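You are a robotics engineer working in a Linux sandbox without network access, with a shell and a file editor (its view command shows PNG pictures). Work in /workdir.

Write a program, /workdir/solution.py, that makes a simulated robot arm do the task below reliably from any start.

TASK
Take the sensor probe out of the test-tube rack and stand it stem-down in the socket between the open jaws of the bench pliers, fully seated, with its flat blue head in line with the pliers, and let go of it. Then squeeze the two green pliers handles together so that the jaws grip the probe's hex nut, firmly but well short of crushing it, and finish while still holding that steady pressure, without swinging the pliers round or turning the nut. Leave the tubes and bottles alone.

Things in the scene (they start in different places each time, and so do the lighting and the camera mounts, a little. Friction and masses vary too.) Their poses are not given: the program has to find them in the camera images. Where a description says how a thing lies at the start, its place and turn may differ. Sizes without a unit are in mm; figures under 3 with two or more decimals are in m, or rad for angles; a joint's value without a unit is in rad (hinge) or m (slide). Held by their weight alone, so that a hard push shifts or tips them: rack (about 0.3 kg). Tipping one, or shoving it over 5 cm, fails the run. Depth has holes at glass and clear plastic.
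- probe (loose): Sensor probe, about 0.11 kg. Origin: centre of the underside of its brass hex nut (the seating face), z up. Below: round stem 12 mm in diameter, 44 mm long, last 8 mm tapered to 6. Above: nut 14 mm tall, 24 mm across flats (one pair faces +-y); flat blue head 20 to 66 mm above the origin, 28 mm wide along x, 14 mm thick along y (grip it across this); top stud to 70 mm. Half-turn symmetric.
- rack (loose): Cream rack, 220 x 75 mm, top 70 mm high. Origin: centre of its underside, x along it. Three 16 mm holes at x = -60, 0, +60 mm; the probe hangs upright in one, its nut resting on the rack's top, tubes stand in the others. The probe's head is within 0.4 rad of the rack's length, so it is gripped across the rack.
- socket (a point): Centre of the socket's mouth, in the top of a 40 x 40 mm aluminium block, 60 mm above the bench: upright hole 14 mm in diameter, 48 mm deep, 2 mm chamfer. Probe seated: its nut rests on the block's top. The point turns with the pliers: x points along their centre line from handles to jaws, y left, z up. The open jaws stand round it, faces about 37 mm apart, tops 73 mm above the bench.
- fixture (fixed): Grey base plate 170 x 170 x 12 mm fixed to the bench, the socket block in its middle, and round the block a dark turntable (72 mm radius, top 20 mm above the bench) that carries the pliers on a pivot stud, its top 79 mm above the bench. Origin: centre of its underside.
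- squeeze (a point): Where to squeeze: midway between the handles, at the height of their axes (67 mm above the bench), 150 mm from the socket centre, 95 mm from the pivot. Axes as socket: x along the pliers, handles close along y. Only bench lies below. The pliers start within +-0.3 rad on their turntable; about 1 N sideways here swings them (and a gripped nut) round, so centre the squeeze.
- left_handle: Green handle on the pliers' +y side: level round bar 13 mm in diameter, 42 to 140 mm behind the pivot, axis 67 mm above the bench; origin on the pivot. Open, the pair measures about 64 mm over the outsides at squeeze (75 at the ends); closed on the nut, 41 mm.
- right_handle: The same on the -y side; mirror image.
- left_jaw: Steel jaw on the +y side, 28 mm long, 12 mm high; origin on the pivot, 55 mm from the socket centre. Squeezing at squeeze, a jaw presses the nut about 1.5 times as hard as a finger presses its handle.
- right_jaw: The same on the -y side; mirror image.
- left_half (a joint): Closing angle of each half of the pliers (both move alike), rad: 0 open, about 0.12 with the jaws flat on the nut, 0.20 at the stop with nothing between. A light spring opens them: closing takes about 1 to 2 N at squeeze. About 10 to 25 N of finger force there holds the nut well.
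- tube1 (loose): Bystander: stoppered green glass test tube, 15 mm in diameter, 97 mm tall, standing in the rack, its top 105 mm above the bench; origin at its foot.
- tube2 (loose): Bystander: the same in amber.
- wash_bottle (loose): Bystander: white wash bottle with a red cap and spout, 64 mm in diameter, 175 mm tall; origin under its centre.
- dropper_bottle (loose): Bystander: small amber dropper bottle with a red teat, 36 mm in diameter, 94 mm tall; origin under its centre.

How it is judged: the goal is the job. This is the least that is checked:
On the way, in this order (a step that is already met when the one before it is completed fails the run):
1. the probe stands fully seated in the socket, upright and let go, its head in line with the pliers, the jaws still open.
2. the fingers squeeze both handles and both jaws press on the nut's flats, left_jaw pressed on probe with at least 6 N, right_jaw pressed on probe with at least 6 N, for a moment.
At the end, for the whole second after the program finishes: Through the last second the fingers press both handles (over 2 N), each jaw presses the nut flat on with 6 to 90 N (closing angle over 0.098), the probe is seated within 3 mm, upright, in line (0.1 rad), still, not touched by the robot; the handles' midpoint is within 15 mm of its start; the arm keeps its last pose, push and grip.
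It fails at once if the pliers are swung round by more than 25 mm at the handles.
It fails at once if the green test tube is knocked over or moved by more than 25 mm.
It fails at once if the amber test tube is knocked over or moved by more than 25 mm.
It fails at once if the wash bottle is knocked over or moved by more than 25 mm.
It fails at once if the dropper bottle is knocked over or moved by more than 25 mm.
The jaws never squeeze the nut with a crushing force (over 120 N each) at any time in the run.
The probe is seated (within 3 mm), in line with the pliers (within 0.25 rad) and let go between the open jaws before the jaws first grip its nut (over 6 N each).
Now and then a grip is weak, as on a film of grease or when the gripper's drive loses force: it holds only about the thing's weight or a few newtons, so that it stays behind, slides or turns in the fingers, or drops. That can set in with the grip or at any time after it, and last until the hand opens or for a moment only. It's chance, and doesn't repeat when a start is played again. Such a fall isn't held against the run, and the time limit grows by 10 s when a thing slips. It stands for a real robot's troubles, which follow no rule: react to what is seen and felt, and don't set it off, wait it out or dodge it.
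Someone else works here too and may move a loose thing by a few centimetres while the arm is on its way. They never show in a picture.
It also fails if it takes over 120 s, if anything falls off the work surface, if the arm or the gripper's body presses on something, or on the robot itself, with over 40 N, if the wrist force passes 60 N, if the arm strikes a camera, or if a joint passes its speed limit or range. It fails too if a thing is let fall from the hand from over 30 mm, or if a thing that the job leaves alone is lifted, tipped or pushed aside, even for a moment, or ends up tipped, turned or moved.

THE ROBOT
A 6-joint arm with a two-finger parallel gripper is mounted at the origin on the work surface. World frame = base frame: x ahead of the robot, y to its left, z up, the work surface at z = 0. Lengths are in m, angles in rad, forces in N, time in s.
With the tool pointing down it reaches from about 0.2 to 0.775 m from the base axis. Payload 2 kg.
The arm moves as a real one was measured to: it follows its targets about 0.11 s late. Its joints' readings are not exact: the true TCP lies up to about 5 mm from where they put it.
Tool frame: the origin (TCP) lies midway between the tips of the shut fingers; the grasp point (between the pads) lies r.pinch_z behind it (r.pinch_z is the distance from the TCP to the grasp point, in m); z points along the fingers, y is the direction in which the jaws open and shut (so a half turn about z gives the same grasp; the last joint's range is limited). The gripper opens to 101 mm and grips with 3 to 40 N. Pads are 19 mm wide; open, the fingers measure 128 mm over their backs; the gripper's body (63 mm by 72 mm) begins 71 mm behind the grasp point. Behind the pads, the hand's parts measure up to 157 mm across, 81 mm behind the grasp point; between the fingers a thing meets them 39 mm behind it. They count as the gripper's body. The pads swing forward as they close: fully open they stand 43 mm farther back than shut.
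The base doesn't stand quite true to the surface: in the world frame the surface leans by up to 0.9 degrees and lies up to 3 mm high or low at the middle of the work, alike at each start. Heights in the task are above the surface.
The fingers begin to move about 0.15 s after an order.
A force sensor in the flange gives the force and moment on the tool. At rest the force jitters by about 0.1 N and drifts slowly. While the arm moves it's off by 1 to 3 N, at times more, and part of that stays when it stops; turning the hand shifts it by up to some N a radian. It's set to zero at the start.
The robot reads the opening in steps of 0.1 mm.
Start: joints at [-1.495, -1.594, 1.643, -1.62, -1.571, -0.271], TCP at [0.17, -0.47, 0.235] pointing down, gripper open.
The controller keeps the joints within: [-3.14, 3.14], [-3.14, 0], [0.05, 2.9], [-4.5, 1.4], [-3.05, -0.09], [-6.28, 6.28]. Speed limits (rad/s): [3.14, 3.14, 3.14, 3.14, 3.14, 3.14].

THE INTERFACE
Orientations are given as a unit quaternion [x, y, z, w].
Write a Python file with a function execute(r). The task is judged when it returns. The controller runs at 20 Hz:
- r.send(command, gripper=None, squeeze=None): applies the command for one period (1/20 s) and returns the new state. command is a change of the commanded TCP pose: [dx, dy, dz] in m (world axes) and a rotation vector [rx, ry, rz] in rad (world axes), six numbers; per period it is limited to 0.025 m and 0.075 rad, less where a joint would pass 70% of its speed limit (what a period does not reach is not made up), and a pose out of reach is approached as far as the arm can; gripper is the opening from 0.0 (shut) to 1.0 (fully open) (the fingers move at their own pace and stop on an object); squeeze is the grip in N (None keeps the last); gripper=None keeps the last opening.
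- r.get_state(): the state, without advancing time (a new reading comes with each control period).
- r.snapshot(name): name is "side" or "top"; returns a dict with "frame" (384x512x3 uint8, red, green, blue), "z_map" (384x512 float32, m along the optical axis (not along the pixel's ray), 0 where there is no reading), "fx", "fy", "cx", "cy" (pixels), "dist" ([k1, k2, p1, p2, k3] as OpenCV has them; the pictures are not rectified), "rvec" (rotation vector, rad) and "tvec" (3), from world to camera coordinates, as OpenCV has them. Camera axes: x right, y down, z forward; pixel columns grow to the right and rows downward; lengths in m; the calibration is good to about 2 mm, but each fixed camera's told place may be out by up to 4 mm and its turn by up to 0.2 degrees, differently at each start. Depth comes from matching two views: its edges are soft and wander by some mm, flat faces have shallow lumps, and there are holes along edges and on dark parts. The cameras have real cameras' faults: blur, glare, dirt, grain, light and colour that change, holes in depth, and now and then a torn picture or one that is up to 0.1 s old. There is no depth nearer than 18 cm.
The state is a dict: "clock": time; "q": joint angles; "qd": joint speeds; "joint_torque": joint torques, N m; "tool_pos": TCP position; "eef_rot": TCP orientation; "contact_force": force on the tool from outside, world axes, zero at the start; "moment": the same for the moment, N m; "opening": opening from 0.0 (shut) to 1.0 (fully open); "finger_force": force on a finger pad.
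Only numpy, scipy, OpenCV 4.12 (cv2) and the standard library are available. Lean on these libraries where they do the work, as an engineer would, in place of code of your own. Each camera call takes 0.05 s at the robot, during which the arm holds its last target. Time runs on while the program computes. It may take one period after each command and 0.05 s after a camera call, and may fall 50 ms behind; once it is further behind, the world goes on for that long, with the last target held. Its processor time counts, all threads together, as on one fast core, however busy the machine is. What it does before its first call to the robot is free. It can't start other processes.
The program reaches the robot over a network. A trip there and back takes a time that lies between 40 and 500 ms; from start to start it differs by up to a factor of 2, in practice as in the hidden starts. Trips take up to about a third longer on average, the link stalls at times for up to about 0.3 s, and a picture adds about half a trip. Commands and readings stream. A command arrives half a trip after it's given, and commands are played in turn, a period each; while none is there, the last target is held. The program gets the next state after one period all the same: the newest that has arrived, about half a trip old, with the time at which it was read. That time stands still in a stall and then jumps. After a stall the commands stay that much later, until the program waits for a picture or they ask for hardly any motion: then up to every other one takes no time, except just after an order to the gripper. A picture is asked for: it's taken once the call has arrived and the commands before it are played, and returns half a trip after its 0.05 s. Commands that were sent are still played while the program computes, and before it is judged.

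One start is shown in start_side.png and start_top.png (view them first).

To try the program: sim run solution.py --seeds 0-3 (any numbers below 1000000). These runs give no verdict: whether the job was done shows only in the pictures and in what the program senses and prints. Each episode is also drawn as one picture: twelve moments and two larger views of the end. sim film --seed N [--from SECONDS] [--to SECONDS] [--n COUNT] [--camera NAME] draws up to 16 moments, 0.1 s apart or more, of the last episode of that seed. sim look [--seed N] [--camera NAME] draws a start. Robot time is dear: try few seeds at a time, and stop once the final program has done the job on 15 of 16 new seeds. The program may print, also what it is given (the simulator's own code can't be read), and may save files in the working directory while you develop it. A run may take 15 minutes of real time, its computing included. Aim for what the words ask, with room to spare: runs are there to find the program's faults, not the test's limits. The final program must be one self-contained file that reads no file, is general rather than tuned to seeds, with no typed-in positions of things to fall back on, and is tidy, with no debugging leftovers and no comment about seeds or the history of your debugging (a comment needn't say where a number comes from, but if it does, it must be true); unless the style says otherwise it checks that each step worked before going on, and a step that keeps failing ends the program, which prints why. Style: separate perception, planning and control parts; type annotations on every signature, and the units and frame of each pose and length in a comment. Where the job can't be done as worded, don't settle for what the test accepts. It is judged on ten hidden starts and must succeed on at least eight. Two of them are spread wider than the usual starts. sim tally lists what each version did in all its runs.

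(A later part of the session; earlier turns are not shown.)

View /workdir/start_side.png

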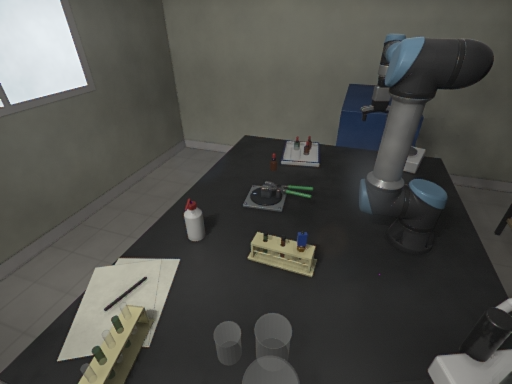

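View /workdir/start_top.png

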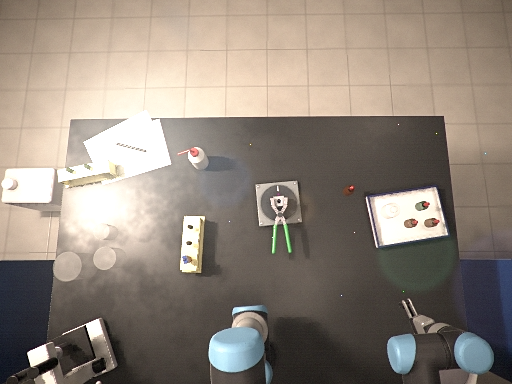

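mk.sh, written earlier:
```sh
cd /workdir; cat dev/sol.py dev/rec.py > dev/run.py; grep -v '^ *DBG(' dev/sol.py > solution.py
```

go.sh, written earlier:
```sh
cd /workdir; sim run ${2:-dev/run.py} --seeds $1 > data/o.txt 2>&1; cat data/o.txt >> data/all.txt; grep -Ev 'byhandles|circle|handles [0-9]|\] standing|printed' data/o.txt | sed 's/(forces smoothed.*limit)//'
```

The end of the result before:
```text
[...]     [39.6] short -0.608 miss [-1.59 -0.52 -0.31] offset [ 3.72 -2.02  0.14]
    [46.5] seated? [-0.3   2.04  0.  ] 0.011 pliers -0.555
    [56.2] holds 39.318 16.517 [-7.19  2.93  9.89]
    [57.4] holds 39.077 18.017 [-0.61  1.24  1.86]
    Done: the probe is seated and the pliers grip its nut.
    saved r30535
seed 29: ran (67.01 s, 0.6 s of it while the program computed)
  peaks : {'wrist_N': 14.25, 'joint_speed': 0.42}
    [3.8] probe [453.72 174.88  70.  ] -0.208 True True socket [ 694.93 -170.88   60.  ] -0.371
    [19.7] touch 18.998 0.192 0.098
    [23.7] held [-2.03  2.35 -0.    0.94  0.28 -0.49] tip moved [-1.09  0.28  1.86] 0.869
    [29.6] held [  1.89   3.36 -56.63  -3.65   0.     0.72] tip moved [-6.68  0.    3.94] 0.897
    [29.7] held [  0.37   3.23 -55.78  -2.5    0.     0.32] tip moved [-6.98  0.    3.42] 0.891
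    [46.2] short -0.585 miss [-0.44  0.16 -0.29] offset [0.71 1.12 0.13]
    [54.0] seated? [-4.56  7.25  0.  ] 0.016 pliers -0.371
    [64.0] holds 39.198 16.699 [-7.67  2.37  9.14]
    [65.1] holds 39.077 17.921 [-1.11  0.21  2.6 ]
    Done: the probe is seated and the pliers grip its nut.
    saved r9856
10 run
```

```bash
cd /workdir; PYTHONPATH=dev python3 - <<'E'
from ed import Ed
e=Ed()
e.r("judged by what the near finger hides\n","judged by what the near finger hides\n    slid: float  # m along the tool's z from its expected place\n")
e.r("    return HeldSighting(tool.inv() * place(found)[0], float(found[0])) if match > 0.55 else None","""    if match < 0.6:
        return None
    seen = tool.inv() * place(found)[0]
    sight = tool.inv().apply(side.eye) - in_hand.pos
    visible = np.cross(sight, np.cross(UP, sight))  # the part of the tool's z that lies across the line of sight
    DBG('slid', (seen.pos - in_hand.pos) @ visible / visible[2] * 1e3)
    return HeldSighting(seen, float(found[0]), float((seen.pos - in_hand.pos) @ visible / visible[2]))""")
e.r("seen.in_hand.pos[2] - held.in_hand.pos[2]","seen.slid")
e.r("""            across, _, along = seen.in_hand.apply(STEM_TIP) - held.in_hand.apply(STEM_TIP)
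            if abs(across) > CLEAR_SLIP:""","""            if abs(seen.in_hand.apply(STEM_TIP)[0] - held.in_hand.apply(STEM_TIP)[0]) > CLEAR_TURN:""")
e.r("abs(along) > CLEAR_SLIP","abs(seen.slid) > CLEAR_SLIDE")
e.r("shifted(along * UP)","shifted(seen.slid * UP)")
e.r("CLEAR_SLIP = 0.010  #","CLEAR_TURN, CLEAR_SLIDE = 0.013, 0.010  #")
e.r("lambda: find_socket(self.top), self.survey)","lambda: find_socket(self.top), self.survey)")
e.r("""        self.arm.settle()
        self.socket = find_pliers_yaw(self.top, self.socket)
""",'''        self.arm.settle()

    def sees_probe_seated(self) -> bool:
        self.socket = find_pliers_yaw(self.top, self.socket)
        return is_seated(self.top, self.side, self.socket)
''')
e.s=e.s.replace("if is_seated(self.top, self.side, self.socket)","if self.sees_probe_seated()").replace("if not is_seated(self.top, self.side, self.socket)","if not self.sees_probe_seated()")
e.r("socket = self.socket.shifted(self.top_offset)","socket = find_pliers_yaw(self.top, self.socket).shifted(self.top_offset)")
e.r('''guess: Pose, within: float) -> Sighting | None:
    """The probe, if a camera sees it standing within this distance (m) of guess."""''','''guess: Pose) -> Sighting | None:
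    """The probe, if a camera sees it standing about at guess."""''')
e.r("find_standing(view, guess, within) for","find_standing(view, guess, 0.027) for")
e.r("side, socket, 0.018)","side, socket)"); e.r("self.socket, 0.018)","self.socket)"); e.r("RACK_TOP, yaw), 0.03)","RACK_TOP, yaw))")
# the fit only ever uses one view
e.between("def fit_probe(","    def misfit(",'''def fit_probe(view: View, place: Callable[[Array], tuple[Pose, Pose | None]], spread: Sequence[float],
              head: Array = HEAD_CORNERS, nut: bool = False) -> tuple[Array, float]:
    """Fit the outline of the probe's head, and of its nut if asked, to their colours in the view.

    place maps parameters (m or rad, expected within about spread of zero) to the probe's pose
    and to that of the tool whose fingers hide part of it, if any. head: corners of what shows
    of the head (m, probe frame). Returns the parameters and the correlation of outline and colour.
    """
    scaled = np.zeros(len(spread))
    pixels = view.window(place(scaled)[0].apply(HEAD_CENTRE * (0.7 if nut else 1.0)), 0.055)

    def drawn(scaled: Array, blur: float) -> list[Array]:
        probe, tool = place(scaled * spread)
        shown = np.ones(len(pixels))
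        if tool is not None:
            near_side = np.copysign(1.0, tool.inv().apply(view.eye)[1])
            for corners in FINGER_CORNERS:
                shown *= 1 - view.cover(tool.apply(corners * [1, near_side, 1]), pixels, blur)
        blue = view.cover(probe.apply(head), pixels, blur)
        if not nut:
            return [shown * blue]
        return [shown * blue, shown * (1 - blue) * view.cover(probe.apply(NUT_CORNERS), pixels, blur)]

    colours = []
    for channel, layer in zip((view.blue, view.brass), drawn(scaled, 0.8)):
        colour = channel[pixels[:, 1], pixels[:, 0]]
        colour = colour - np.percentile(colour, 65)
        colours.append(np.clip(colour / max(np.sort(colour)[-1 - int(0.3 * layer.sum())], 8.0), 0, 1))
    seen = np.concatenate(colours)

''')
e.s=e.s.replace("fit_probe([view]","fit_probe(view").replace("fit_probe([side]","fit_probe(side")
e.w()
E
sh dev/mk.sh; cat > dev/faults.py <<'E'
# test harness: first sighting is 3 cm off (as if moved); first lift leaves the probe behind; first squeeze is weak
_sir=sight_in_rack; _c=[0]
def sight_in_rack(t,s):
    x=_sir(t,s); _c[0]+=1
    d=np.array([.02,.022,0]); return Sighting(x.by_top.shifted(d),x.by_side.shifted(d)) if _c[0]==1 else x
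_send=_Rec.send
def _s(s,c,gripper=None,squeeze=None):
    if gripper==0. and squeeze==HANDLE_GRIP and not hasattr(s,'w'): s.w=1; squeeze=3.
    if not hasattr(s,'g') and s.r.get_state()['finger_force']>15 and c[2]>1e-5: s.g=1; gripper=.16
    elif getattr(s,'g',0)==1 and gripper is not None: s.g=2
    st=_send(s,c,gripper,squeeze)
    return dict(st,finger_force=21.) if getattr(s,'g',0)==1 else st
_Rec.send=_s
E
cat dev/run.py dev/faults.py > dev/runf.py; sh dev/go.sh 9,24 dev/runf.py;  awk 'length>120' solution.py; sed -n '/^# Planning/,$p' solution.py
```

```text
seed 9: ran (92.37 s, 1.1 s of it while the program computed)
  peaks : {'wrist_N': 21.08, 'joint_speed': 0.41}
    [3.4] probe [614.77 242.17  70.  ] -1.118 True True socket [565.01 -24.92  60.  ] 0.289
    Trying again: the probe is no longer where it was seen.
    [16.6] probe [594.74 220.3   70.  ] -1.131 True True socket [565.01 -24.92  60.  ] 0.289
    [31.2] touch 23.567 0.203 0.093
    [33.4] closed 13.346 22.029 [-0.08  0.    0.69]
    [35.6] held [ 1.31 26.06  0.    0.31 -0.73  0.8 ] tip moved [ 1.62 -0.73 26.85] 0.782
    [35.6] slid 25.559
    The grip on the probe is weak; gripping anew.
    [41.8] closed 13.226 26.108 [0.13 0.1  1.8 ]
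    [43.9] held [ 0.9   3.38 -0.    0.32 -0.23  0.2 ] tip moved [ 1.22 -0.23  3.58] 0.845
    [43.9] slid 2.598
    [49.5] held [ 3.82  5.53 -4.43  0.21  0.    2.19] tip moved [3.65 0.   7.72] 0.923
    [49.5] slid 7.711
    [49.6] held [ 0.38  4.8  -3.48  0.4   0.    0.87] tip moved [ 0.48 -0.    5.67] 0.922
    [49.6] slid 5.665
    [64.2] bears [-1.17  0.25  5.25] 26.663
    [64.3] short 0.379 miss [-0.37  0.09  0.68] offset [-5.14  0.74  0.19]
    [72.0] seated? [-2.51  6.86  0.  ] 0.014 pliers 0.291
    Letting go of the handles: 2.3 N at an opening of 41.0 mm.
    [89.5] holds 39.318 16.385 [-6.33 -0.   10.61]
    [90.5] holds 39.077 18.001 [ 0.21 -0.1   2.9 ]
    Done: the probe is seated and the pliers grip its nut.
    saved r26979
seed 24: ran (97.4 s, 0.95 s of it while the program computed)
  peaks : {'wrist_N': 15.46, 'joint_speed': 0.53}
    [3.5] probe [408.92 391.42  70.  ] 0.676 True True socket [ 656.47 -187.59   60.  ] 0.038
    Trying again: the probe is no longer where it was seen.
    [17.8] probe [388.91 369.45  70.  ] 0.677 True True socket [ 656.47 -187.59   60.  ] 0.038
    [34.1] touch 15.992 0.16 0.07
    [35.6] closed 13.346 21.8 [-0.11  0.12  0.96]
    [37.7] held [ 1.4  16.38  0.    1.11 -2.2   3.21] tip moved [ 2.51 -2.2  19.59] 0.863
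    [37.7] slid 23.0
    The grip on the probe is weak; gripping anew.
    [44.0] closed 13.346 24.709 [-0.03 -0.03  1.45]
    [46.1] held [  1.9  -11.11  -0.     2.23  -5.5    5.39] tip moved [ 4.13 -5.5  -5.72] 0.918
    [46.1] slid 1.723
    [52.9] held [  2.48   1.94 -48.63  -0.68   0.    -1.73] tip moved [-2.42 -0.    0.1 ] 0.915
    [52.9] slid 0.155
    [52.9] held [  0.53   2.01 -45.44   1.01   0.    -1.4 ] tip moved [-2.41  0.    0.52] 0.916
    [52.9] slid 0.567
    [69.3] bears [-1.26  0.63  5.84] 25.442
    [69.5] short -1.278 miss [ 0.89 -0.82 -0.98] offset [ 4.46 -3.    0.17]
    [77.2] seated? [ 1.62 -3.07  0.  ] -0.024 pliers 0.038
    Letting go of the handles: 2.3 N at an opening of 41.0 mm.
    [94.4] holds 39.198 16.743 [-6.03  0.91  7.83]
    [95.5] holds 39.077 17.71 [-1.04 -0.4   2.53]
    Done: the probe is seated and the pliers grip its nut.
    saved r31117
seed 9 drawn, picture: /workdir/pics/film_45_9.png
seed 24 drawn, picture: /workdir/pics/film_45_24.png
2 run
# Planning
# ================================================================================================

POINTING_DOWN = Rotation.from_rotvec([np.pi, 0, 0])
HEAD_GRASP = Pose(np.array([0, 0, 0.033]), POINTING_DOWN)  # tool on the head, m, probe frame
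TRAVEL_HEIGHT = 0.235  # m, of the empty hand's TCP: above the wash bottle
TRIAL_LIFT = 0.022  # m, which leaves half of the stem in its hole
TUBE_TOP, BOTTLE_TOP = 0.105, 0.175  # m above the bench
# Room for the fingers, body and wrist, m, tool frame: half sizes in x and y, and from and to behind the TCP.
HAND_BOXES = ((0.018, 0.055, 0.0, 0.08), (0.045, 0.06, 0.08, 0.28), (0.1, 0.1, 0.28, 0.4))
# Where to try the stem's tip in turn, m, socket frame. The taper catches the hole from 6 mm.
SEARCH = np.array([[0, 0, 0], [7, 0, 0], [3.5, 6, 0], [-3.5, 6, 0], [-7, 0, 0], [-3.5, -6, 0], [3.5, -6, 0],
                   [13, 0, 0], [-13, 0, 0]]) / 1000


def pad_setback(opening: float) -> float:
    """How far (m) the fingertips stand behind the TCP at this opening (m)."""
    shut, now = 0.06, 0.06 + opening / 2 / FINGER_LINK  # sines of the links' angle to the tool axis
    return float(FINGER_LINK * (np.sqrt(1 - shut**2) - np.sqrt(1 - now**2)))


def carry_height(obstacles: Array, start: Array, end: Array) -> float:
    """Height (m) of the probe's origin at which its tip clears the obstacles between two points (m)."""
    line, offsets = (end - start)[:2], (obstacles - start)[:, :2]
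    along = np.clip(offsets @ line / max(line @ line, 1e-6), 0, 1)
    beside = np.linalg.norm(offsets - along[:, None] * line, axis=1) < 0.1
    passes_bottle = np.count_nonzero(beside & (obstacles[:, 2] > TUBE_TOP + 0.02)) > 10
    return (BOTTLE_TOP if passes_bottle else TUBE_TOP) + 0.018 + STEM_LENGTH


def is_feasible(tool: Pose, obstacles: Array) -> bool:
    """Whether the wrist reaches this tool pose, and the hand can come straight down to it."""
    wrist = tool.apply([0, 0, -WRIST_BEHIND])
    if not 0.29 < np.hypot(wrist[0], wrist[1]) < REACH[1]:
        return False
    hits = np.zeros(len(obstacles), bool)
    for lift in np.arange(0.0, 0.2, 0.015):
        x, y, z = tool.shifted(lift * UP).inv().apply(obstacles).T
        for half_x, half_y, front, back in HAND_BOXES:
            hits |= (np.abs(x) < half_x) & (np.abs(y) < half_y) & (-back < z) & (z < -front)
    return np.count_nonzero(hits) < 4


def plan_pickup(probe: Pose, obstacles: Array) -> Pose:
    """Tool pose on the head of the lying probe.

    The hand leans over the head's end, so that it leans no further the other way than the arm
    allows once the probe has been turned upright.
    """
    along = probe.axis(2)
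    yaw = wrap_half_turn(np.arctan2(along[1], along[0]))
    for lean in np.radians([45, 35, 25]):
        turn = Rotation.from_rotvec(lean * np.cross(UP, along)) * Rotation.from_rotvec(yaw * UP)
        tool = Pose(probe.apply([0, 0, 0.037]), turn * POINTING_DOWN).at_height(PAD_WIDTH / 2 * np.sin(lean))
        if is_feasible(tool, obstacles):
            return tool
    raise StepFailed("the fallen probe lies where the hand cannot safely get at it")


def plan_seat(socket: Pose, in_hand: Pose, obstacles: Array) -> Pose:
    """The probe's seated pose: in line with the pliers, whichever way round suits the hand."""
    seats = [socket * upright(0, 0, 0, turn) for turn in (0.0, np.pi)]
    if in_hand.axis(2)[2] < -0.85:  # the hand stands about upright over the probe
        return seats[0]
    # Rather lean away from the rack and towards the base.
    for seat in sorted(seats, key=lambda seat: -(seat * in_hand.inv()).axis(2)[:2].sum()):
        if is_feasible(seat * in_hand.inv(), obstacles):
            return seat
    raise JobFailed("the hand cannot stand the probe in the socket the way it is gripped")


def facing(probe: Pose, eye: Array) -> Pose:
    """The upright probe, turned the short way until a flat of its head faces the point eye (m)."""
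    sight = eye - probe.pos
    return upright(*probe.pos, probe.yaw + wrap_half_turn(np.arctan2(-sight[0], sight[1]) - probe.yaw))


def squeeze_pose(socket: Pose, opening: float) -> Pose:
    """Tool pose that keeps the pads on one spot of the swinging handles at this opening (m)."""
    aside = np.clip(opening, HANDLES_SHUT, HANDLES_OPEN) / 2
    behind = np.sqrt((SQUEEZE_X - PIVOT_X) ** 2 + (HANDLES_OPEN / 2) ** 2 - aside**2)
    height = HANDLE_AXIS - 0.012 - pad_setback(opening)
    return (socket * Pose(np.array([PIVOT_X - behind, 0, 0]), POINTING_DOWN)).at_height(height)


def straight_path(start: Pose, end: Pose, speed: float) -> list[Pose]:
    """A pose per control period on a smooth, straight move that peaks at speed (m/s) or 1 rad/s."""
    shift, turn = end.pos - start.pos, (end.rot * start.rot.inv()).as_rotvec()
    duration = max(np.pi / 2 * max(np.linalg.norm(shift) / speed, np.linalg.norm(turn)),
                   np.sqrt(5 * np.linalg.norm(shift)), 0.1)
    shares = (1 - np.cos(np.linspace(0, np.pi, int(duration / PERIOD) + 2)[1:])) / 2
    return [Pose(start.pos + k * shift, Rotation.from_rotvec(k * turn) * start.rot) for k in shares]


# ================================================================================================
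# Control
# ================================================================================================

PERIOD = 0.05  # s
LAG = 0.8  # s, ample for a command's effect to show in the readings
CLAMPED_STIFFNESS = 25e3  # N/m, of the arm when its pads are clamped on something fixed
PROBE_GRIP, HANDLE_GRIP = 25.0, 20.0  # N
HEAD_OPENING, HANDLE_OPENING = 0.044, 0.082  # m
CLEAR_TURN, CLEAR_SLIDE = 0.013, 0.010  # m at the stem's tip: more than the side camera's error
TOUCH_LEAD, GENTLE_LEAD = 0.002, 0.0036  # m, of command over reading where contact is expected, or possible


class Arm:
    """Streams tool poses and gripper orders to the robot and keeps its readings."""

    def __init__(self, robot: Any, bench: Pose) -> None:
        """bench: the bench frame in the world frame."""
        self.robot, self.bench = robot, bench
        self.readings = [robot.get_state()]
        self.target = self.pose
        self.order: dict[str, float] = {}  # for the gripper, to go with the next command
        self.zero = np.zeros(6)  # force (N) and moment (N m) that count as none

    @property
    def pose(self) -> Pose:
        """The tool's pose in the latest reading."""
        state = self.readings[-1]
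        return self.bench.inv() * Pose(np.array(state["tool_pos"]), Rotation.from_quat(state["eef_rot"]))

    @property
    def opening(self) -> float:
        """Gap between the pads, m."""
        return self.readings[-1]["opening"] * FULL_OPENING

    @property
    def finger_force(self) -> float:
        return self.readings[-1]["finger_force"]

    def wrench(self, count: int) -> Array:
        """Force (N) and moment (N m, about the flange) since the last tare: mean of count readings."""
        raw = np.mean([[s["contact_force"], s["moment"]] for s in self.readings[-count:]], axis=0)
        return self.bench.rot.inv().apply(raw).ravel() - self.zero

    def force_at(self, point: Array, count: int = 2) -> Array:
        """Force (N) on the tool if it acts at point (m, tool frame).

        Across the lever the moment tells it far more exactly than the force reading does.
        """
        lever = self.target.rot.apply(point + [0, 0, FLANGE_BEHIND])
        force, moment = self.wrench(count).reshape(2, 3)
        return (lever * (force @ lever) + np.cross(moment, lever)) / (lever @ lever)

    def tare(self) -> None:
        """Count the present load as none. The arm must be at rest."""
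        self.hold(0.3)
        self.zero = self.zero + self.wrench(6)

    def grip(self, opening: float, force: float) -> None:
        """Order this opening (m) and grip (N) from the next period on."""
        self.order = {"gripper": opening / FULL_OPENING, "squeeze": force}

    def step(self, pose: Pose) -> None:
        """Command this tool pose for one period."""
        change = [pose.pos - self.target.pos, (pose.rot * self.target.rot.inv()).as_rotvec()]
        self.readings.append(self.robot.send(self.bench.rot.apply(change).ravel(), **self.order))
        self.target, self.order = pose, {}

    def step_towards(self, position: Array, speed: float) -> None:
        """Command one period's move towards position (m), at no more than speed (m/s) per axis."""
        self.step(self.target.shifted(np.clip(position - self.target.pos, -speed * PERIOD, speed * PERIOD)))

    def hold(self, duration: float) -> None:
        for _ in range(round(duration / PERIOD)):
            self.step(self.target)

    def move(self, pose: Pose, speed: float = 0.35) -> None:
        """Move through free space to pose, at up to speed (m/s)."""
        for waypoint in straight_path(self.target, pose, speed):
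            self.step(waypoint)

    def settle(self) -> None:
        """Wait until the arm has arrived, making up any motion that the controller cut short."""
        goal = self.target
        for _ in range(3):
            for _ in range(round(2 * LAG / PERIOD)):
                self.step(goal)
                miss = self.pose.inv() * goal
                if np.linalg.norm(miss.pos) < 0.0006 and miss.rot.magnitude() < 0.004:
                    return
            self.target = self.pose
            self.move(goal, 0.1)
        raise StepFailed("the arm does not reach its target")

    def unwind(self) -> None:
        """Turn the last joint back if it is so far round that the next move could wind it further."""
        angle = self.readings[-1]["q"][5]
        if abs(angle) > 2.0:
            back = -np.sign(angle) * min(abs(angle) - 1.5, 3.0)
            self.move(self.target * upright(0, 0, 0, back))

    def relax(self) -> None:
        """Give way to the load from something fixed between the pads."""
        shift = np.clip(self.force_at(np.zeros(3)) / CLAMPED_STIFFNESS, -0.001, 0.001)
        self.move(self.target.shifted(shift), 0.005)

    def lower(self, height: float, lead: float = 0.05) -> None:
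        """Move the TCP down to height (m), backing off if something is in the way.

        The command stays within lead (m) of the latest reading, which bounds the push on it.
        """
        while self.target.pos[2] > height + 1e-6:
            self.step_towards(self.target.at_height(max(height, self.pose.pos[2] - lead)).pos, 0.04)
            if self.wrench(2)[2] > 7.0:
                self.move(self.target.at_height(self.pose.pos[2] + 0.01))
                raise StepFailed("the fingers met something on their way down")


@dataclass
class Held:
    """The gripped probe."""

    in_hand: Pose  # its pose in the tool frame
    width: float  # m, between the pads
    gripped_at: Pose  # the tool when the fingers closed
    sighting: Sighting | None  # the probe just before that; None if it lay on the bench


class Job:
    """The task's steps, each of which checks its own result."""

    def __init__(self, robot: Any) -> None:
        self.robot = robot
        shots = [[robot.snapshot(name) for _ in range(count)] for name, count in (("top", 3), ("side", 1))]
        self.bench = find_bench([View(s, upright(0, 0, 0, 0)) for s in shots])
        self.top, self.side = (View(s, self.bench) for s in shots)
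        self.arm = Arm(robot, self.bench)
        self.lookout = self.arm.pose  # here the arm hides nothing from the cameras
        self.socket = self.retry(lambda: find_socket(self.top), self.survey)  # as the top camera sees it
        # From where each camera sees a thing to where the arm finds it, m; learnt by touch.
        self.top_offset, self.side_offset = np.zeros(3), np.zeros(3)

    def run(self) -> None:
        self.retry(self.seat_probe, self.survey, tries=5)
        self.retry(self.squeeze_handles, self.survey)

    def retry(self, step: Callable[[], Any], recover: Callable[[], None], tries: int = 3) -> Any:
        """The result of step, which is tried again after recover if it fails."""
        for left in reversed(range(tries)):
            try:
                return step()
            except StepFailed as failure:
                if left == 0:
                    raise
                print(f"Trying again: {failure}.")
                recover()

    def look(self, camera: str, count: int = 1) -> View:
        return View([self.robot.snapshot(camera) for _ in range(count)], self.bench)

    def survey(self) -> None:
        """Take the hand up and out of the way, and renew both views."""
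        self.arm.move(self.arm.target.at_height(max(TRAVEL_HEIGHT, self.arm.target.pos[2])), 0.25)
        self.arm.unwind()
        self.arm.move(self.lookout, 0.45)
        self.top, self.side = self.look("top", 3), self.look("side")
        self.arm.settle()

    def sees_probe_seated(self) -> bool:
        self.socket = find_pliers_yaw(self.top, self.socket)
        return is_seated(self.top, self.side, self.socket)

    def seat_probe(self) -> None:
        """Bring the probe into the socket from wherever it is, and check it once the hand is away."""
        if self.sees_probe_seated():
            return
        sighting = sight_at(self.top, self.side, self.socket) or sight_in_rack(self.top, self.side)
        held = self.take_fallen() if sighting is None else self.take_standing(sighting)
        self.insert(held, self.carry(held))
        self.release(HEAD_OPENING)
        self.survey()
        if not self.sees_probe_seated():
            raise StepFailed("the probe is not seen standing in the socket, in line with the pliers")

    def reach_for(self, sighting: Sighting) -> None:
        """Put the open fingers round the head, after a look from close by in case it was moved."""
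        arm, grasp = self.arm, sighting.pose * HEAD_GRASP
        arm.grip(HEAD_OPENING, PROBE_GRIP)
        arm.move(grasp.at_height(TRAVEL_HEIGHT), 0.45)
        arm.move(grasp.shifted(0.08 * UP), 0.2)
        arm.hold(0.15)
        looks = (find_standing(self.look("side", count), sighting.by_side, 0.004, 0.6) for count in (1, 2))
        if sighting.by_side and not any(looks):
            raise StepFailed("the probe is no longer where it was seen")
        arm.settle()
        arm.tare()
        arm.lower(grasp.pos[2] + 0.035)
        arm.lower(grasp.pos[2] + 0.019, GENTLE_LEAD)  # the fingertips pass the top of the head
        arm.lower(grasp.pos[2])
        arm.settle()

    def take_standing(self, sighting: Sighting) -> Held:
        """Grip the head and start to lift. If the probe does not follow, let it back and grip anew."""
        arm = self.arm
        self.reach_for(sighting)
        for _ in range(3):
            self.close_centred()
            start, held = arm.target, Held(HEAD_GRASP.inv(), HEAD_THICKNESS, arm.pose, sighting)
            self.check_gripped(held)
            self.learn_offsets(held)
            if arm.finger_force > 0.5 * PROBE_GRIP:
                arm.move(start.shifted(TRIAL_LIFT * UP), 0.04)
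                seen = self.see_held(self.look_at_hand(), held, may_turn=False)
                slid = 0.0 if seen is None else seen.slid
                if arm.finger_force > 0.5 * PROBE_GRIP and slid < TRIAL_LIFT / 2:
                    return held
                arm.move(start.shifted(np.clip(slid + 0.002, 0.002, TRIAL_LIFT) * UP), 0.04)
            print("The grip on the probe is weak; gripping anew.")
            self.release(0.030)
            arm.move(start, 0.04)
            arm.settle()
        raise StepFailed("the grip on the probe stays too weak to lift it")

    def take_fallen(self) -> Held:
        """Grip the head of the probe where it lies on the bench."""
        arm = self.arm
        for view, offset in ((self.top, self.top_offset), (self.side, self.side_offset)):
            if (probe := find_fallen(view)) is not None:
                break
        else:
            raise StepFailed("the probe is not seen in the rack, in the socket or on the bench")
        probe = probe.shifted(offset)
        grasp = plan_pickup(probe, find_obstacles(self.top, probe.pos))
        arm.grip(HEAD_WIDTH + 0.022, PROBE_GRIP)
        arm.move(grasp.at_height(TRAVEL_HEIGHT), 0.35)
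        arm.settle()
        arm.move(grasp.shifted(0.05 * UP), 0.2)
        arm.settle()
        arm.tare()
        arm.lower(grasp.pos[2] + 0.018)
        arm.lower(grasp.pos[2], GENTLE_LEAD)
        for opening in np.arange(arm.opening, 0.010, -0.02 * PERIOD):
            arm.grip(opening, 6.0)
            arm.hold(PERIOD)
        arm.grip(0.0, PROBE_GRIP)
        arm.hold(LAG + 0.2)
        if arm.opening > (HEAD_WIDTH + HEAD_THICKNESS) / 2:
            held = Held(grasp.inv() * probe, HEAD_WIDTH, grasp, None)
        else:  # the head lay tilted, and the pads have rolled it onto its edge
            held = Held(grasp.inv() * probe * upright(0, 0, 0, np.pi / 2), HEAD_THICKNESS, grasp, None)
        self.check_gripped(held, 0.5 * PROBE_GRIP)
        return held

    def learn_offsets(self, held: Held) -> None:
        """Compare where the hand found the standing probe with where the cameras saw it."""
        found = (held.gripped_at * held.in_hand).pos
        if held.sighting.by_top:
            self.top_offset = found - held.sighting.by_top.pos
        if held.sighting.by_side:
            self.side_offset = found - held.sighting.by_side.pos

    def close_centred(self) -> None:
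        """Close on the head. The opening at which one pad first touches it tells where its middle is."""
        arm = self.arm
        arm.tare()
        across = arm.target.axis(1)
        for opening in np.arange(arm.opening, 0.006, -0.010 * PERIOD):
            arm.grip(opening, 4.0)
            arm.step(arm.target)
            push = arm.force_at(np.zeros(3)) @ across
            if arm.opening < HEAD_THICKNESS + 0.001:
                break
            if abs(push) > 0.12 and arm.finger_force > 0.02:
                touch = arm.opening
                arm.grip(touch + 0.002, 4.0)
                arm.move(arm.target.shifted(np.sign(push) * (touch - HEAD_THICKNESS) / 2 * across), 0.02)
                for closing in np.arange(touch, 0.010, -0.015 * PERIOD):
                    arm.grip(closing, 4.0)
                    arm.step(arm.target)
                break
        arm.grip(0.0, PROBE_GRIP)
        arm.hold(LAG + 0.2)

    def check_gripped(self, held: Held, least_force: float = 0.0) -> None:
        """Open the hand and fail unless the pads press on the head with least_force (N) or more."""
        if abs(self.arm.opening - held.width) > 0.005 or self.arm.finger_force < least_force:
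            self.release(HEAD_OPENING)
            raise StepFailed("the fingers do not hold the probe's head")

    def release(self, opening: float) -> None:
        """Open the fingers to opening (m)."""
        self.arm.grip(opening, PROBE_GRIP)
        for _ in range(round(3 * LAG / PERIOD)):
            self.arm.hold(PERIOD)
            if self.arm.opening > opening - 0.004:
                return
        raise StepFailed("the fingers do not open")

    def look_at_hand(self) -> View:
        """A side view of the hand at rest at its target."""
        self.arm.hold(0.25)
        side = self.look("side")
        self.arm.settle()
        return side

    def see_held(self, side: View, held: Held, may_turn: bool) -> HeldSighting | None:
        return fit_held(side, self.arm.pose.shifted(-self.side_offset), held.in_hand, may_turn)

    def carry(self, held: Held) -> Pose:
        """Lift the probe and take it, upright, over the socket. Returns its pose when seated there."""
        arm = self.arm
        start = (held.gripped_at * held.in_hand).pos
        obstacles = find_obstacles(self.top, start)
        seat = plan_seat(self.socket, held.in_hand, obstacles)
        if held.sighting:
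            over = facing(seat.at_height(carry_height(obstacles, start, seat.pos)), self.side.eye)
        else:
            over = seat.at_height(TRAVEL_HEIGHT)
        arm.move(held.gripped_at.shifted(0.055 * UP), 0.08)
        arm.move((arm.target * held.in_hand).at_height(over.pos[2]) * held.in_hand.inv(), 0.15)
        self.check_gripped(held)
        arm.move(over * held.in_hand.inv(), 0.3)
        arm.settle()
        return seat

    def inspect(self, held: Held, first: bool) -> None:
        """Show the probe face-on to the side camera above the socket, to learn how it sits in the hand."""
        shown = facing(self.socket.shifted((STEM_LENGTH + 0.05) * UP), self.side.eye)
        self.arm.move(shown * held.in_hand.inv(), 0.15)
        side = self.look_at_hand()
        self.check_gripped(held)
        if first and (seen := self.see_held(side, held, may_turn=True)):
            held.in_hand = held.in_hand.shifted(np.array([seen.off_centre, 0, 0]))
            self.learn_offsets(held)
        if seen := self.see_held(side, held, may_turn=True):
            if abs(seen.in_hand.apply(STEM_TIP)[0] - held.in_hand.apply(STEM_TIP)[0]) > CLEAR_TURN:
                print("The probe has turned in the fingers; allowing for that.")
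                held.in_hand = seen.in_hand
            elif abs(seen.slid) > CLEAR_SLIDE:
                print("The probe has slid in the fingers; allowing for that.")
                held.in_hand = held.in_hand.shifted(seen.slid * UP)

    def insert(self, held: Held, seat: Pose) -> None:
        """Put the probe on its seat (as the top camera sees it), checking first how it is held."""
        for first in (True, False):
            if held.sighting:
                self.inspect(held, first)
            if self.find_seat(held, seat.shifted(self.top_offset)):
                if held.sighting:
                    self.top_offset = ((self.arm.target * held.in_hand).pos - seat.pos) * [1, 1, 0]
                return
            self.arm.move(self.arm.target.shifted(0.03 * UP), 0.1)
        raise JobFailed("the stem does not find the socket")

    def find_seat(self, held: Held, seat: Pose) -> bool:
        """Feel the probe down onto its seat, trying round about while its tip lands beside the hole."""
        arm = self.arm
        at_mouth = seat.shifted(STEM_LENGTH * UP) * held.in_hand.inv()
        arm.move(at_mouth.shifted(0.025 * UP), 0.15)
        height = at_mouth.pos[2] + 0.007
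        for attempt, aside in enumerate(seat.rot.apply(SEARCH)):
            arm.move(at_mouth.shifted(aside).at_height(height), 0.05)
            arm.hold(LAG)
            if attempt == 0:
                arm.settle()
                arm.tare()
            short = self.feel_down(held, seat.pos[2])
            if short < STEM_LENGTH / 2:
                return True
            height = max(arm.target.pos[2] + 0.002, at_mouth.pos[2])
            arm.move(arm.target.at_height(height), 0.05)
        return False

    def feel_down(self, held: Held, seat_height: float) -> float:
        """Lower the probe, yielding to side forces on its stem, until it bears on something.

        Returns how far (m) its origin then is above seat_height (m).
        """
        arm = self.arm
        goal = arm.target.pos.copy()
        for _ in range(round(30 / PERIOD)):
            felt_above = (arm.pose * held.in_hand).pos[2] - seat_height
            force = arm.force_at(held.in_hand.apply(STEM_TIP))
            sideways = np.linalg.norm(force[:2])
            # In a weak grip the seated probe slides up between the pads without bearing hard.
            if force[2] > 4.0 + min(sideways, 6.0) or felt_above < -0.010:
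                break
            self.check_gripped(held)
            if sideways > 0.25:
                goal[:2] = arm.pose.pos[:2] + force[:2] * (0.0003 + 0.0003 / sideways)  # give, and some play
            # The push on an obstacle is bounded by how far the command leads the latest reading.
            goal[2] = arm.pose.pos[2] - (GENTLE_LEAD if 0.006 < felt_above < STEM_LENGTH - 0.003 else TOUCH_LEAD)
            arm.step_towards(goal, 0.008)
        arm.move(arm.target.at_height(arm.pose.pos[2] + 0.0003), 0.05)
        return float(felt_above)

    def squeeze_handles(self) -> None:
        """Close on the handles, rising as the pads swing down, and check for a steady grip on the nut."""
        arm = self.arm
        socket = find_pliers_yaw(self.top, self.socket).shifted(self.top_offset)
        around = squeeze_pose(socket, HANDLE_OPENING)
        arm.grip(HANDLE_OPENING, HANDLE_GRIP)
        arm.move(around.at_height(TRAVEL_HEIGHT - 0.04), 0.45)
        arm.settle()
        arm.move(around.shifted(0.035 * UP), 0.25)
        arm.settle()
        arm.tare()
        arm.lower(around.pos[2])
        arm.settle()
        arm.tare()
        for _ in range(3):
            self.sweep_handles(socket, HANDLE_OPENING, HANDLES_SHUT)
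            arm.grip(0.0, HANDLE_GRIP)
            if self.holds_nut(0.3):
                arm.relax()
                if self.holds_nut(1.0):
                    return
            felt = f"{arm.finger_force:.1f} N at an opening of {arm.opening * 1e3:.1f} mm"
            print(f"Letting go of the handles: {felt}.")
            self.sweep_handles(socket, max(arm.opening, HANDLES_SHUT), HANDLE_OPENING)
        raise StepFailed(f"the pliers do not close steadily on the nut ({felt})")

    def sweep_handles(self, socket: Pose, start: float, end: float) -> None:
        """Change the opening from start to end (m), with the pads level with the handles."""
        for opening in np.linspace(start, end, 2 + int(abs(end - start) / (0.018 * PERIOD))):
            self.arm.grip(opening, HANDLE_GRIP)
            self.arm.step(squeeze_pose(socket, opening))

    def holds_nut(self, duration: float) -> bool:
        """Whether the fingers come to press for duration (s) at the width that has the jaws flat on the nut."""
        arm, steady = self.arm, 0.0
        for _ in range(round(2.5 / PERIOD)):
            arm.hold(PERIOD)
            firm = -0.005 < arm.opening - HANDLES_SHUT < 0.0015 and arm.finger_force > 0.6 * HANDLE_GRIP
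            steady = steady + PERIOD if firm else 0.0
            if steady >= duration:
                return True
        return False


def execute(r: Any) -> None:
    try:
        Job(r).run()
        print("Done: the probe is seated and the pliers grip its nut.")
    except JobFailed as failure:
        print(f"Stopped: {failure}.")
```

```bash
cd /workdir; PYTHONPATH=dev python3 - <<'E'
from ed import Ed
e=Ed()
e.r("point: Array, count: int = 2) -> Array","point: Array) -> Array"); e.r("self.wrench(count).reshape","self.wrench(2).reshape"); e.r("np.zeros(3), 6)","np.zeros(3))")
e.r("        while self.target.pos[2] > height + 1e-6:\n","        for _ in range(round(15 / PERIOD)):\n            if self.target.pos[2] < height + 1e-6:\n                return\n")
e.r("""met something on their way down")
""","""met something on their way down")
        raise StepFailed("the arm does not follow on the way down")
""")
e.w()
E
sh dev/mk.sh; grep -n -i 'dbg\|seed\|pickle' solution.py; sim run solution.py --seeds 1000-1015 | sed 's/(forces smoothed.*limit)//' | grep -v printed
```

```text
seed 1000: ran (57.67 s, 0.62 s of it while the program computed)
  peaks : {'wrist_N': 20.62, 'joint_speed': 0.43}
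    Done: the probe is seated and the pliers grip its nut.
seed 1001: ran (68.85 s, 0.98 s of it while the program computed)
  peaks : {'wrist_N': 19.24, 'joint_speed': 0.43}
    Trying again: the probe is not seen in the rack, in the socket or on the bench.
    Trying again: the probe is not seen in the rack, in the socket or on the bench.
    Done: the probe is seated and the pliers grip its nut.
seed 1002: ran (57.81 s, 0.65 s of it while the program computed)
  peaks : {'wrist_N': 18.23, 'joint_speed': 0.47}
    Done: the probe is seated and the pliers grip its nut.
seed 1003: ran (62.23 s, 0.59 s of it while the program computed)
  peaks : {'wrist_N': 16.44, 'joint_speed': 0.36}
    Done: the probe is seated and the pliers grip its nut.
seed 1004: ran (66.17 s, 0.56 s of it while the program computed)
  peaks : {'wrist_N': 17.78, 'joint_speed': 0.41}
    Done: the probe is seated and the pliers grip its nut.
seed 1005: stopped at 130.01 s: out of time (130.01 s, 1.07 s of it while the program computed)
  peaks : {'wrist_N': 5.11, 'joint_speed': 0.43}
    The probe has slid in the fingers; allowing for that.
    Trying again: the probe is not seen standing in the socket, in line with the pliers.
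    Trying again: the probe is not seen standing in the socket, in line with the pliers.
seed 1006: ran (64.64 s, 0.56 s of it while the program computed)
  peaks : {'wrist_N': 19.15, 'joint_speed': 0.41}
    Done: the probe is seated and the pliers grip its nut.
seed 1007: ran (69.72 s, 0.57 s of it while the program computed)
  peaks : {'wrist_N': 11.08, 'joint_speed': 0.51}
    Done: the probe is seated and the pliers grip its nut.
seed 1008: ran (67.9 s, 0.5 s of it while the program computed)
  peaks : {'wrist_N': 14.81, 'joint_speed': 0.39}
    Done: the probe is seated and the pliers grip its nut.
seed 1009: ran (68.83 s, 0.63 s of it while the program computed)
  peaks : {'wrist_N': 20.22, 'joint_speed': 0.46}
    The grip on the probe is weak; gripping anew.
    Done: the probe is seated and the pliers grip its nut.
seed 1010: ran (62.46 s, 0.57 s of it while the program computed)
  peaks : {'wrist_N': 22.58, 'joint_speed': 0.42}
    Done: the probe is seated and the pliers grip its nut.
seed 1011: ran (66.4 s, 1.17 s of it while the program computed)
  peaks : {'wrist_N': 19.49, 'joint_speed': 0.44}
    The probe has turned in the fingers; allowing for that.
    Trying again: the probe is not seen standing in the socket, in line with the pliers.
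    Trying again: the fallen probe lies where the hand cannot safely get at it.
    Trying again: the fallen probe lies where the hand cannot safely get at it.
    Trying again: the fallen probe lies where the hand cannot safely get at it.
    Stopped: the fallen probe lies where the hand cannot safely get at it.
seed 1012: ran (72.68 s, 0.51 s of it while the program computed)
  peaks : {'wrist_N': 14.95, 'joint_speed': 0.45}
    The grip on the probe is weak; gripping anew.
    Done: the probe is seated and the pliers grip its nut.
seed 1013: ran (71.51 s, 0.53 s of it while the program computed)
  peaks : {'wrist_N': 10.58, 'joint_speed': 0.5}
    The grip on the probe is weak; gripping anew.
    Done: the probe is seated and the pliers grip its nut.
seed 1014: ran (64.96 s, 0.59 s of it while the program computed)
  peaks : {'wrist_N': 23.15, 'joint_speed': 0.4}
    Done: the probe is seated and the pliers grip its nut.
seed 1015: ran (62.93 s, 0.57 s of it while the program computed)
  peaks : {'wrist_N': 17.31, 'joint_speed': 0.41}
    Done: the probe is seated and the pliers grip its nut.
seed 1000 drawn, picture: /workdir/pics/film_61_1000.png
seed 1001 drawn, picture: /workdir/pics/film_61_1001.png
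seed 1002 drawn, picture: /workdir/pics/film_61_1002.png
seed 1003 drawn, picture: /workdir/pics/film_61_1003.png
seed 1004 drawn, picture: /workdir/pics/film_61_1004.png
seed 1005 drawn, picture: /workdir/pics/film_61_1005.png
seed 1006 drawn, picture: /workdir/pics/film_61_1006.png
seed 1007 drawn, picture: /workdir/pics/film_61_1007.png
seed 1008 drawn, picture: /workdir/pics/film_61_1008.png
seed 1009 drawn, picture: /workdir/pics/film_61_1009.png
seed 1010 drawn, picture: /workdir/pics/film_61_1010.png
seed 1011 drawn, picture: /workdir/pics/film_61_1011.png
seed 1012 drawn, picture: /workdir/pics/film_61_1012.png
seed 1013 drawn, picture: /workdir/pics/film_61_1013.png
seed 1014 drawn, picture: /workdir/pics/film_61_1014.png
seed 1015 drawn, picture: /workdir/pics/film_61_1015.png
16 run
```

```bash
cd /workdir; sim film --seed 1011 --from 24 --to 54 --n 16;  sim film --seed 1005 --from 24 --to 54 --n 16
```

View /workdir/pics/film_61_1005.png

View /workdir/pics/film_61_1011.png

```text
picture: /workdir/pics/part_1_1011.png
picture: /workdir/pics/part_2_1005.png
```

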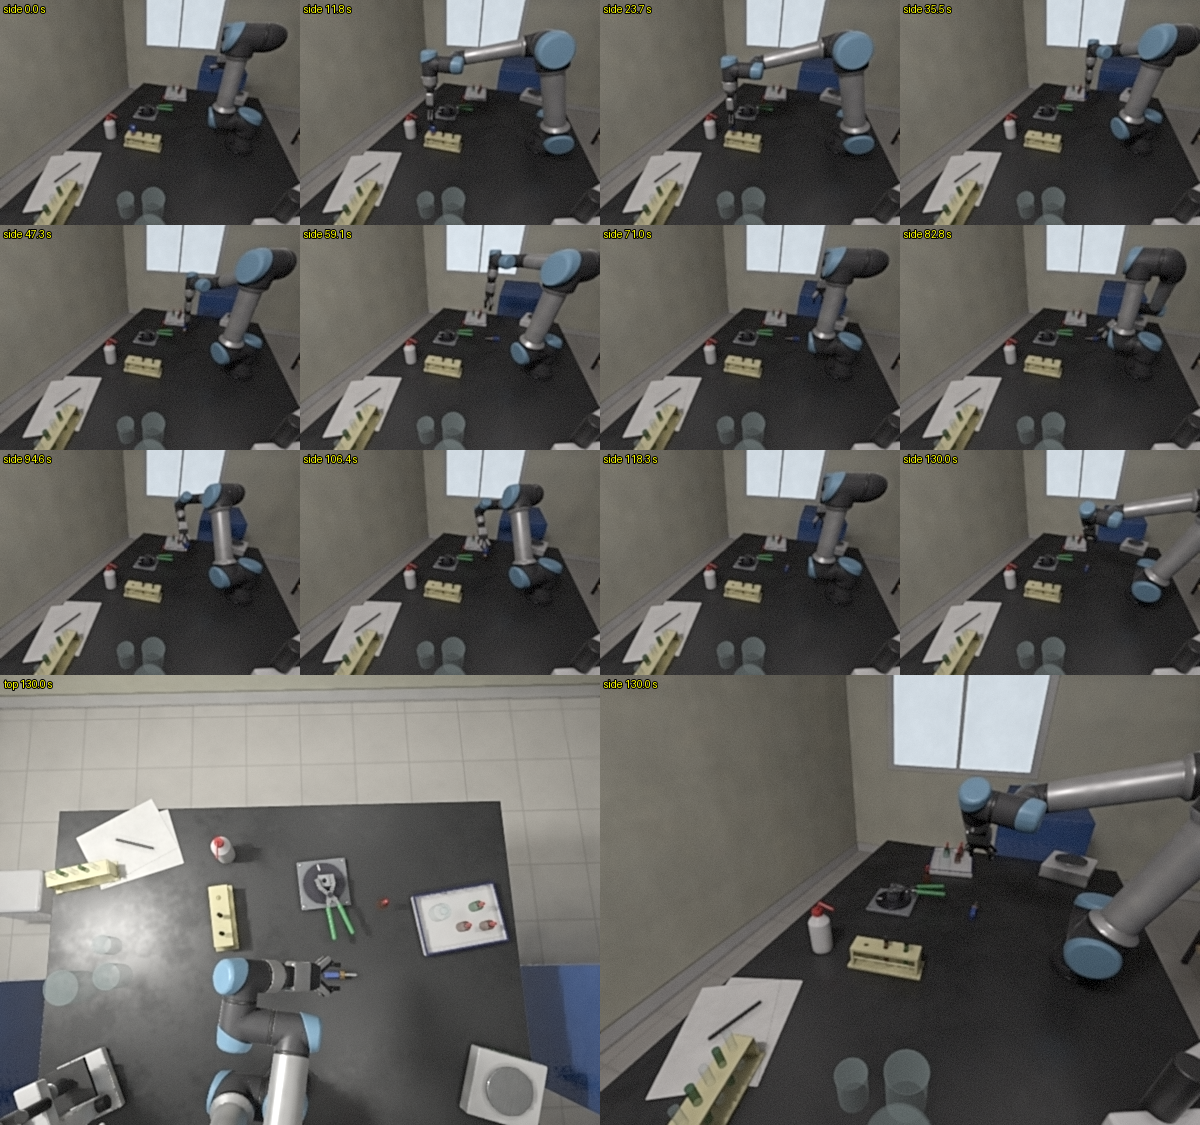

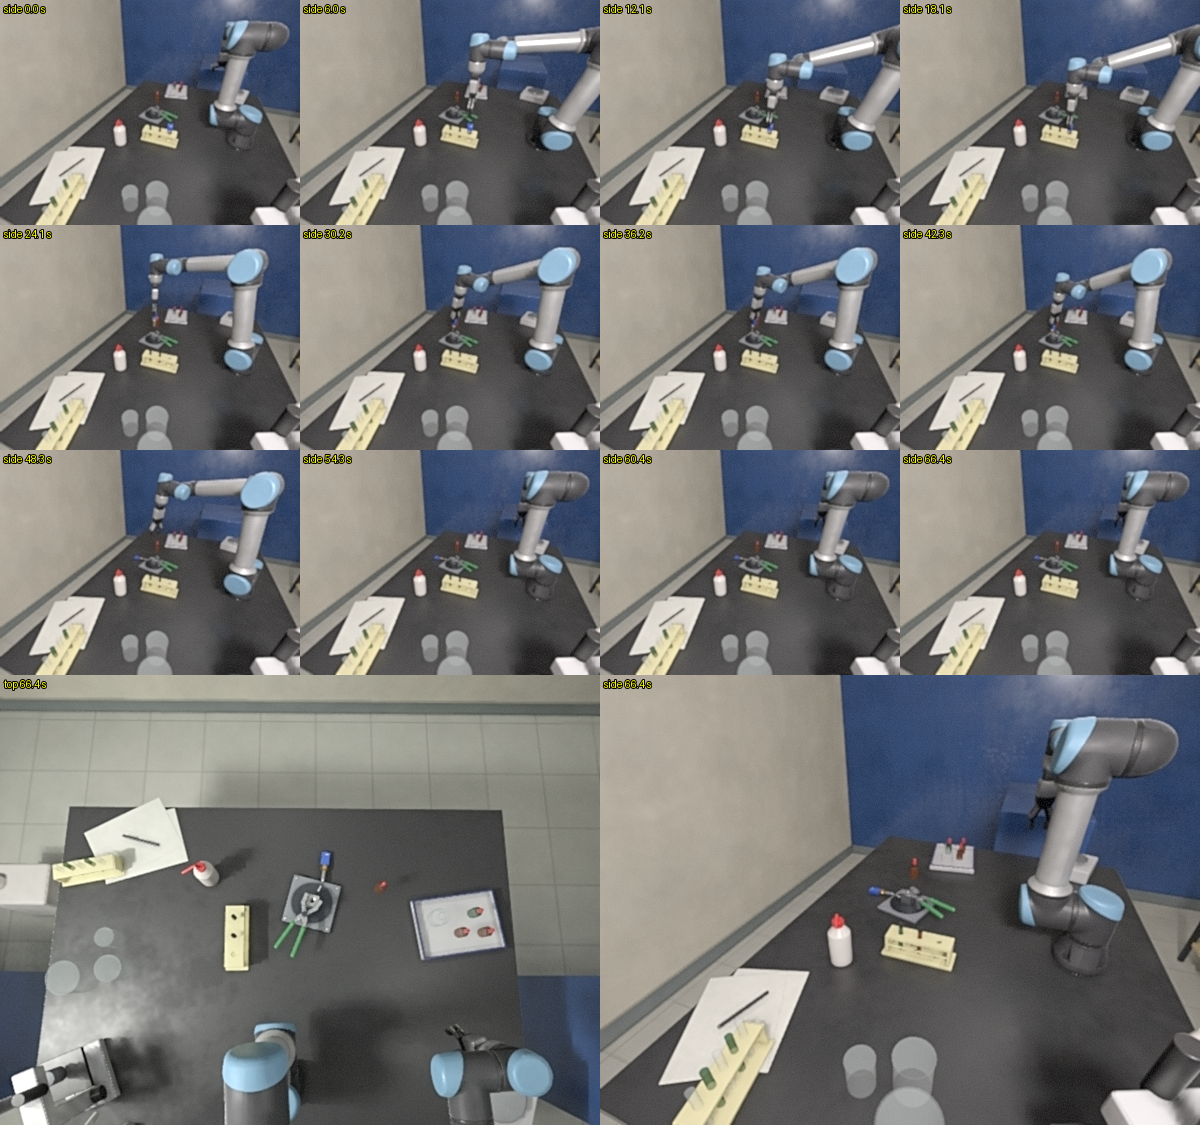

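```bash
cd /workdir; cat dev/sol.py > dev/g2.py; cat >> dev/g2.py <<'E'
def execute(r):
    j=Job(r); sight_in_rack(j.top,j.side); print(find_blue(j.top,-1,1),find_blue(j.side,-1,1))
E
cat dev/rec.py >> dev/g2.py; sim run dev/g2.py --seeds 1001,1005; sh dev/go.sh 1011
```

```text
seed 1001: ran (4.08 s, 0.27 s of it while the program computed)
  peaks (forces smoothed over 0.04 s; joint_speed as a share of its limit): {'wrist_N': 0.02, 'joint_speed': 0.0}
  printed:
    [2.3] byhandles 634.753 -113.878 -0.037 [np.float64(-9.819840431213379), np.float64(-30.32420539855957)]
    [2.3] circle [ 631.47 -108.67   71.86] 0.931
    [2.3] handles 72.465
    [array([ 0.52, -0.46,  0.02])] [array([0.5 , 0.31, 0.11])]
    saved r70779
seed 1005: ran (5.39 s, 0.27 s of it while the program computed)
  peaks (forces smoothed over 0.04 s; joint_speed as a share of its limit): {'wrist_N': 0.02, 'joint_speed': 0.0}
  printed:
    [3.7] byhandles 375.37 -260.558 -2.622 [np.float64(-20.768741607666016), np.float64(-3.707509994506836)]
    [3.7] circle [ 371.67 -262.13   71.88] 0.431
    [3.7] handles 48.685
    [3.8] standing top [598.87 205.35  70.  ] 0.23 0.918
    [3.8] standing side [605.47 212.23  70.  ] 0.186 0.974
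    [array([0.6 , 0.2 , 0.12]), array([ 0.42, -0.63,  0.01]), array([ 0.42, -0.67,  0.01]), array([ 0.41, -0.59,  0.01])] [array([0.61, 0.22, 0.11])]
    saved r43972
2 run
seed 1011: ran (65.46 s, 1.22 s of it while the program computed)
  peaks : {'wrist_N': 23.68, 'joint_speed': 0.44}
    [2.7] probe [409.43 158.72  70.  ] 0.021 True True socket [596.14 -96.35  60.  ] -0.496
    [18.0] closed 13.346 24.647 [ 0.2  -0.06  2.24]
    [19.7] held [-4.79  2.96  0.    3.28 -0.85  0.23] tip moved [-1.51 -0.85  3.19] 0.902
    [19.7] slid 4.017
    [24.6] held [  -6.32    7.17 -156.87    3.01    0.     -1.85] tip moved [-16.9    0.     4.26] 0.678
    [24.6] slid 4.785
    [24.7] held [  -1.58    7.46 -164.41   -1.46    0.     -1.21] tip moved [-17.28   0.     5.08] 0.681
    [24.7] slid 5.658
    The probe has turned in the fingers; allowing for that.
    [32.2] bears [-0.55  0.07  6.03] 25.386
    [32.4] short 33.954 miss [-0.09 -0.16 34.26] offset [-9.18  1.59  0.17]
    [44.9] bears [-0.89  0.24  6.22] 25.336
    [45.0] short -7.761 miss [14.21 -5.83 -7.45] offset [-9.18  1.59  0.17]
    Trying again: the probe is not seen standing in the socket, in line with the pliers.
    [54.5] fallen 0.76 -0.158 [  -4.64    2.18 -159.19] -0.683 0.92
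    Trying again: the fallen probe lies where the hand cannot safely get at it.
    [57.9] fallen 0.761 -0.159 [  -5.71    2.36 -147.03] -0.671 0.912
    Trying again: the fallen probe lies where the hand cannot safely get at it.
    [60.9] fallen 0.76 -0.159 [  -4.51    2.14 -141.15] -0.665 0.918
    Trying again: the fallen probe lies where the hand cannot safely get at it.
    [63.8] fallen 0.758 -0.159 [ -2.59   2.38 107.42] -0.678 0.922
    Stopped: the fallen probe lies where the hand cannot safely get at it.
    saved r58975
seed 1011 drawn, picture: /workdir/pics/film_64_1011.png
1 run
```

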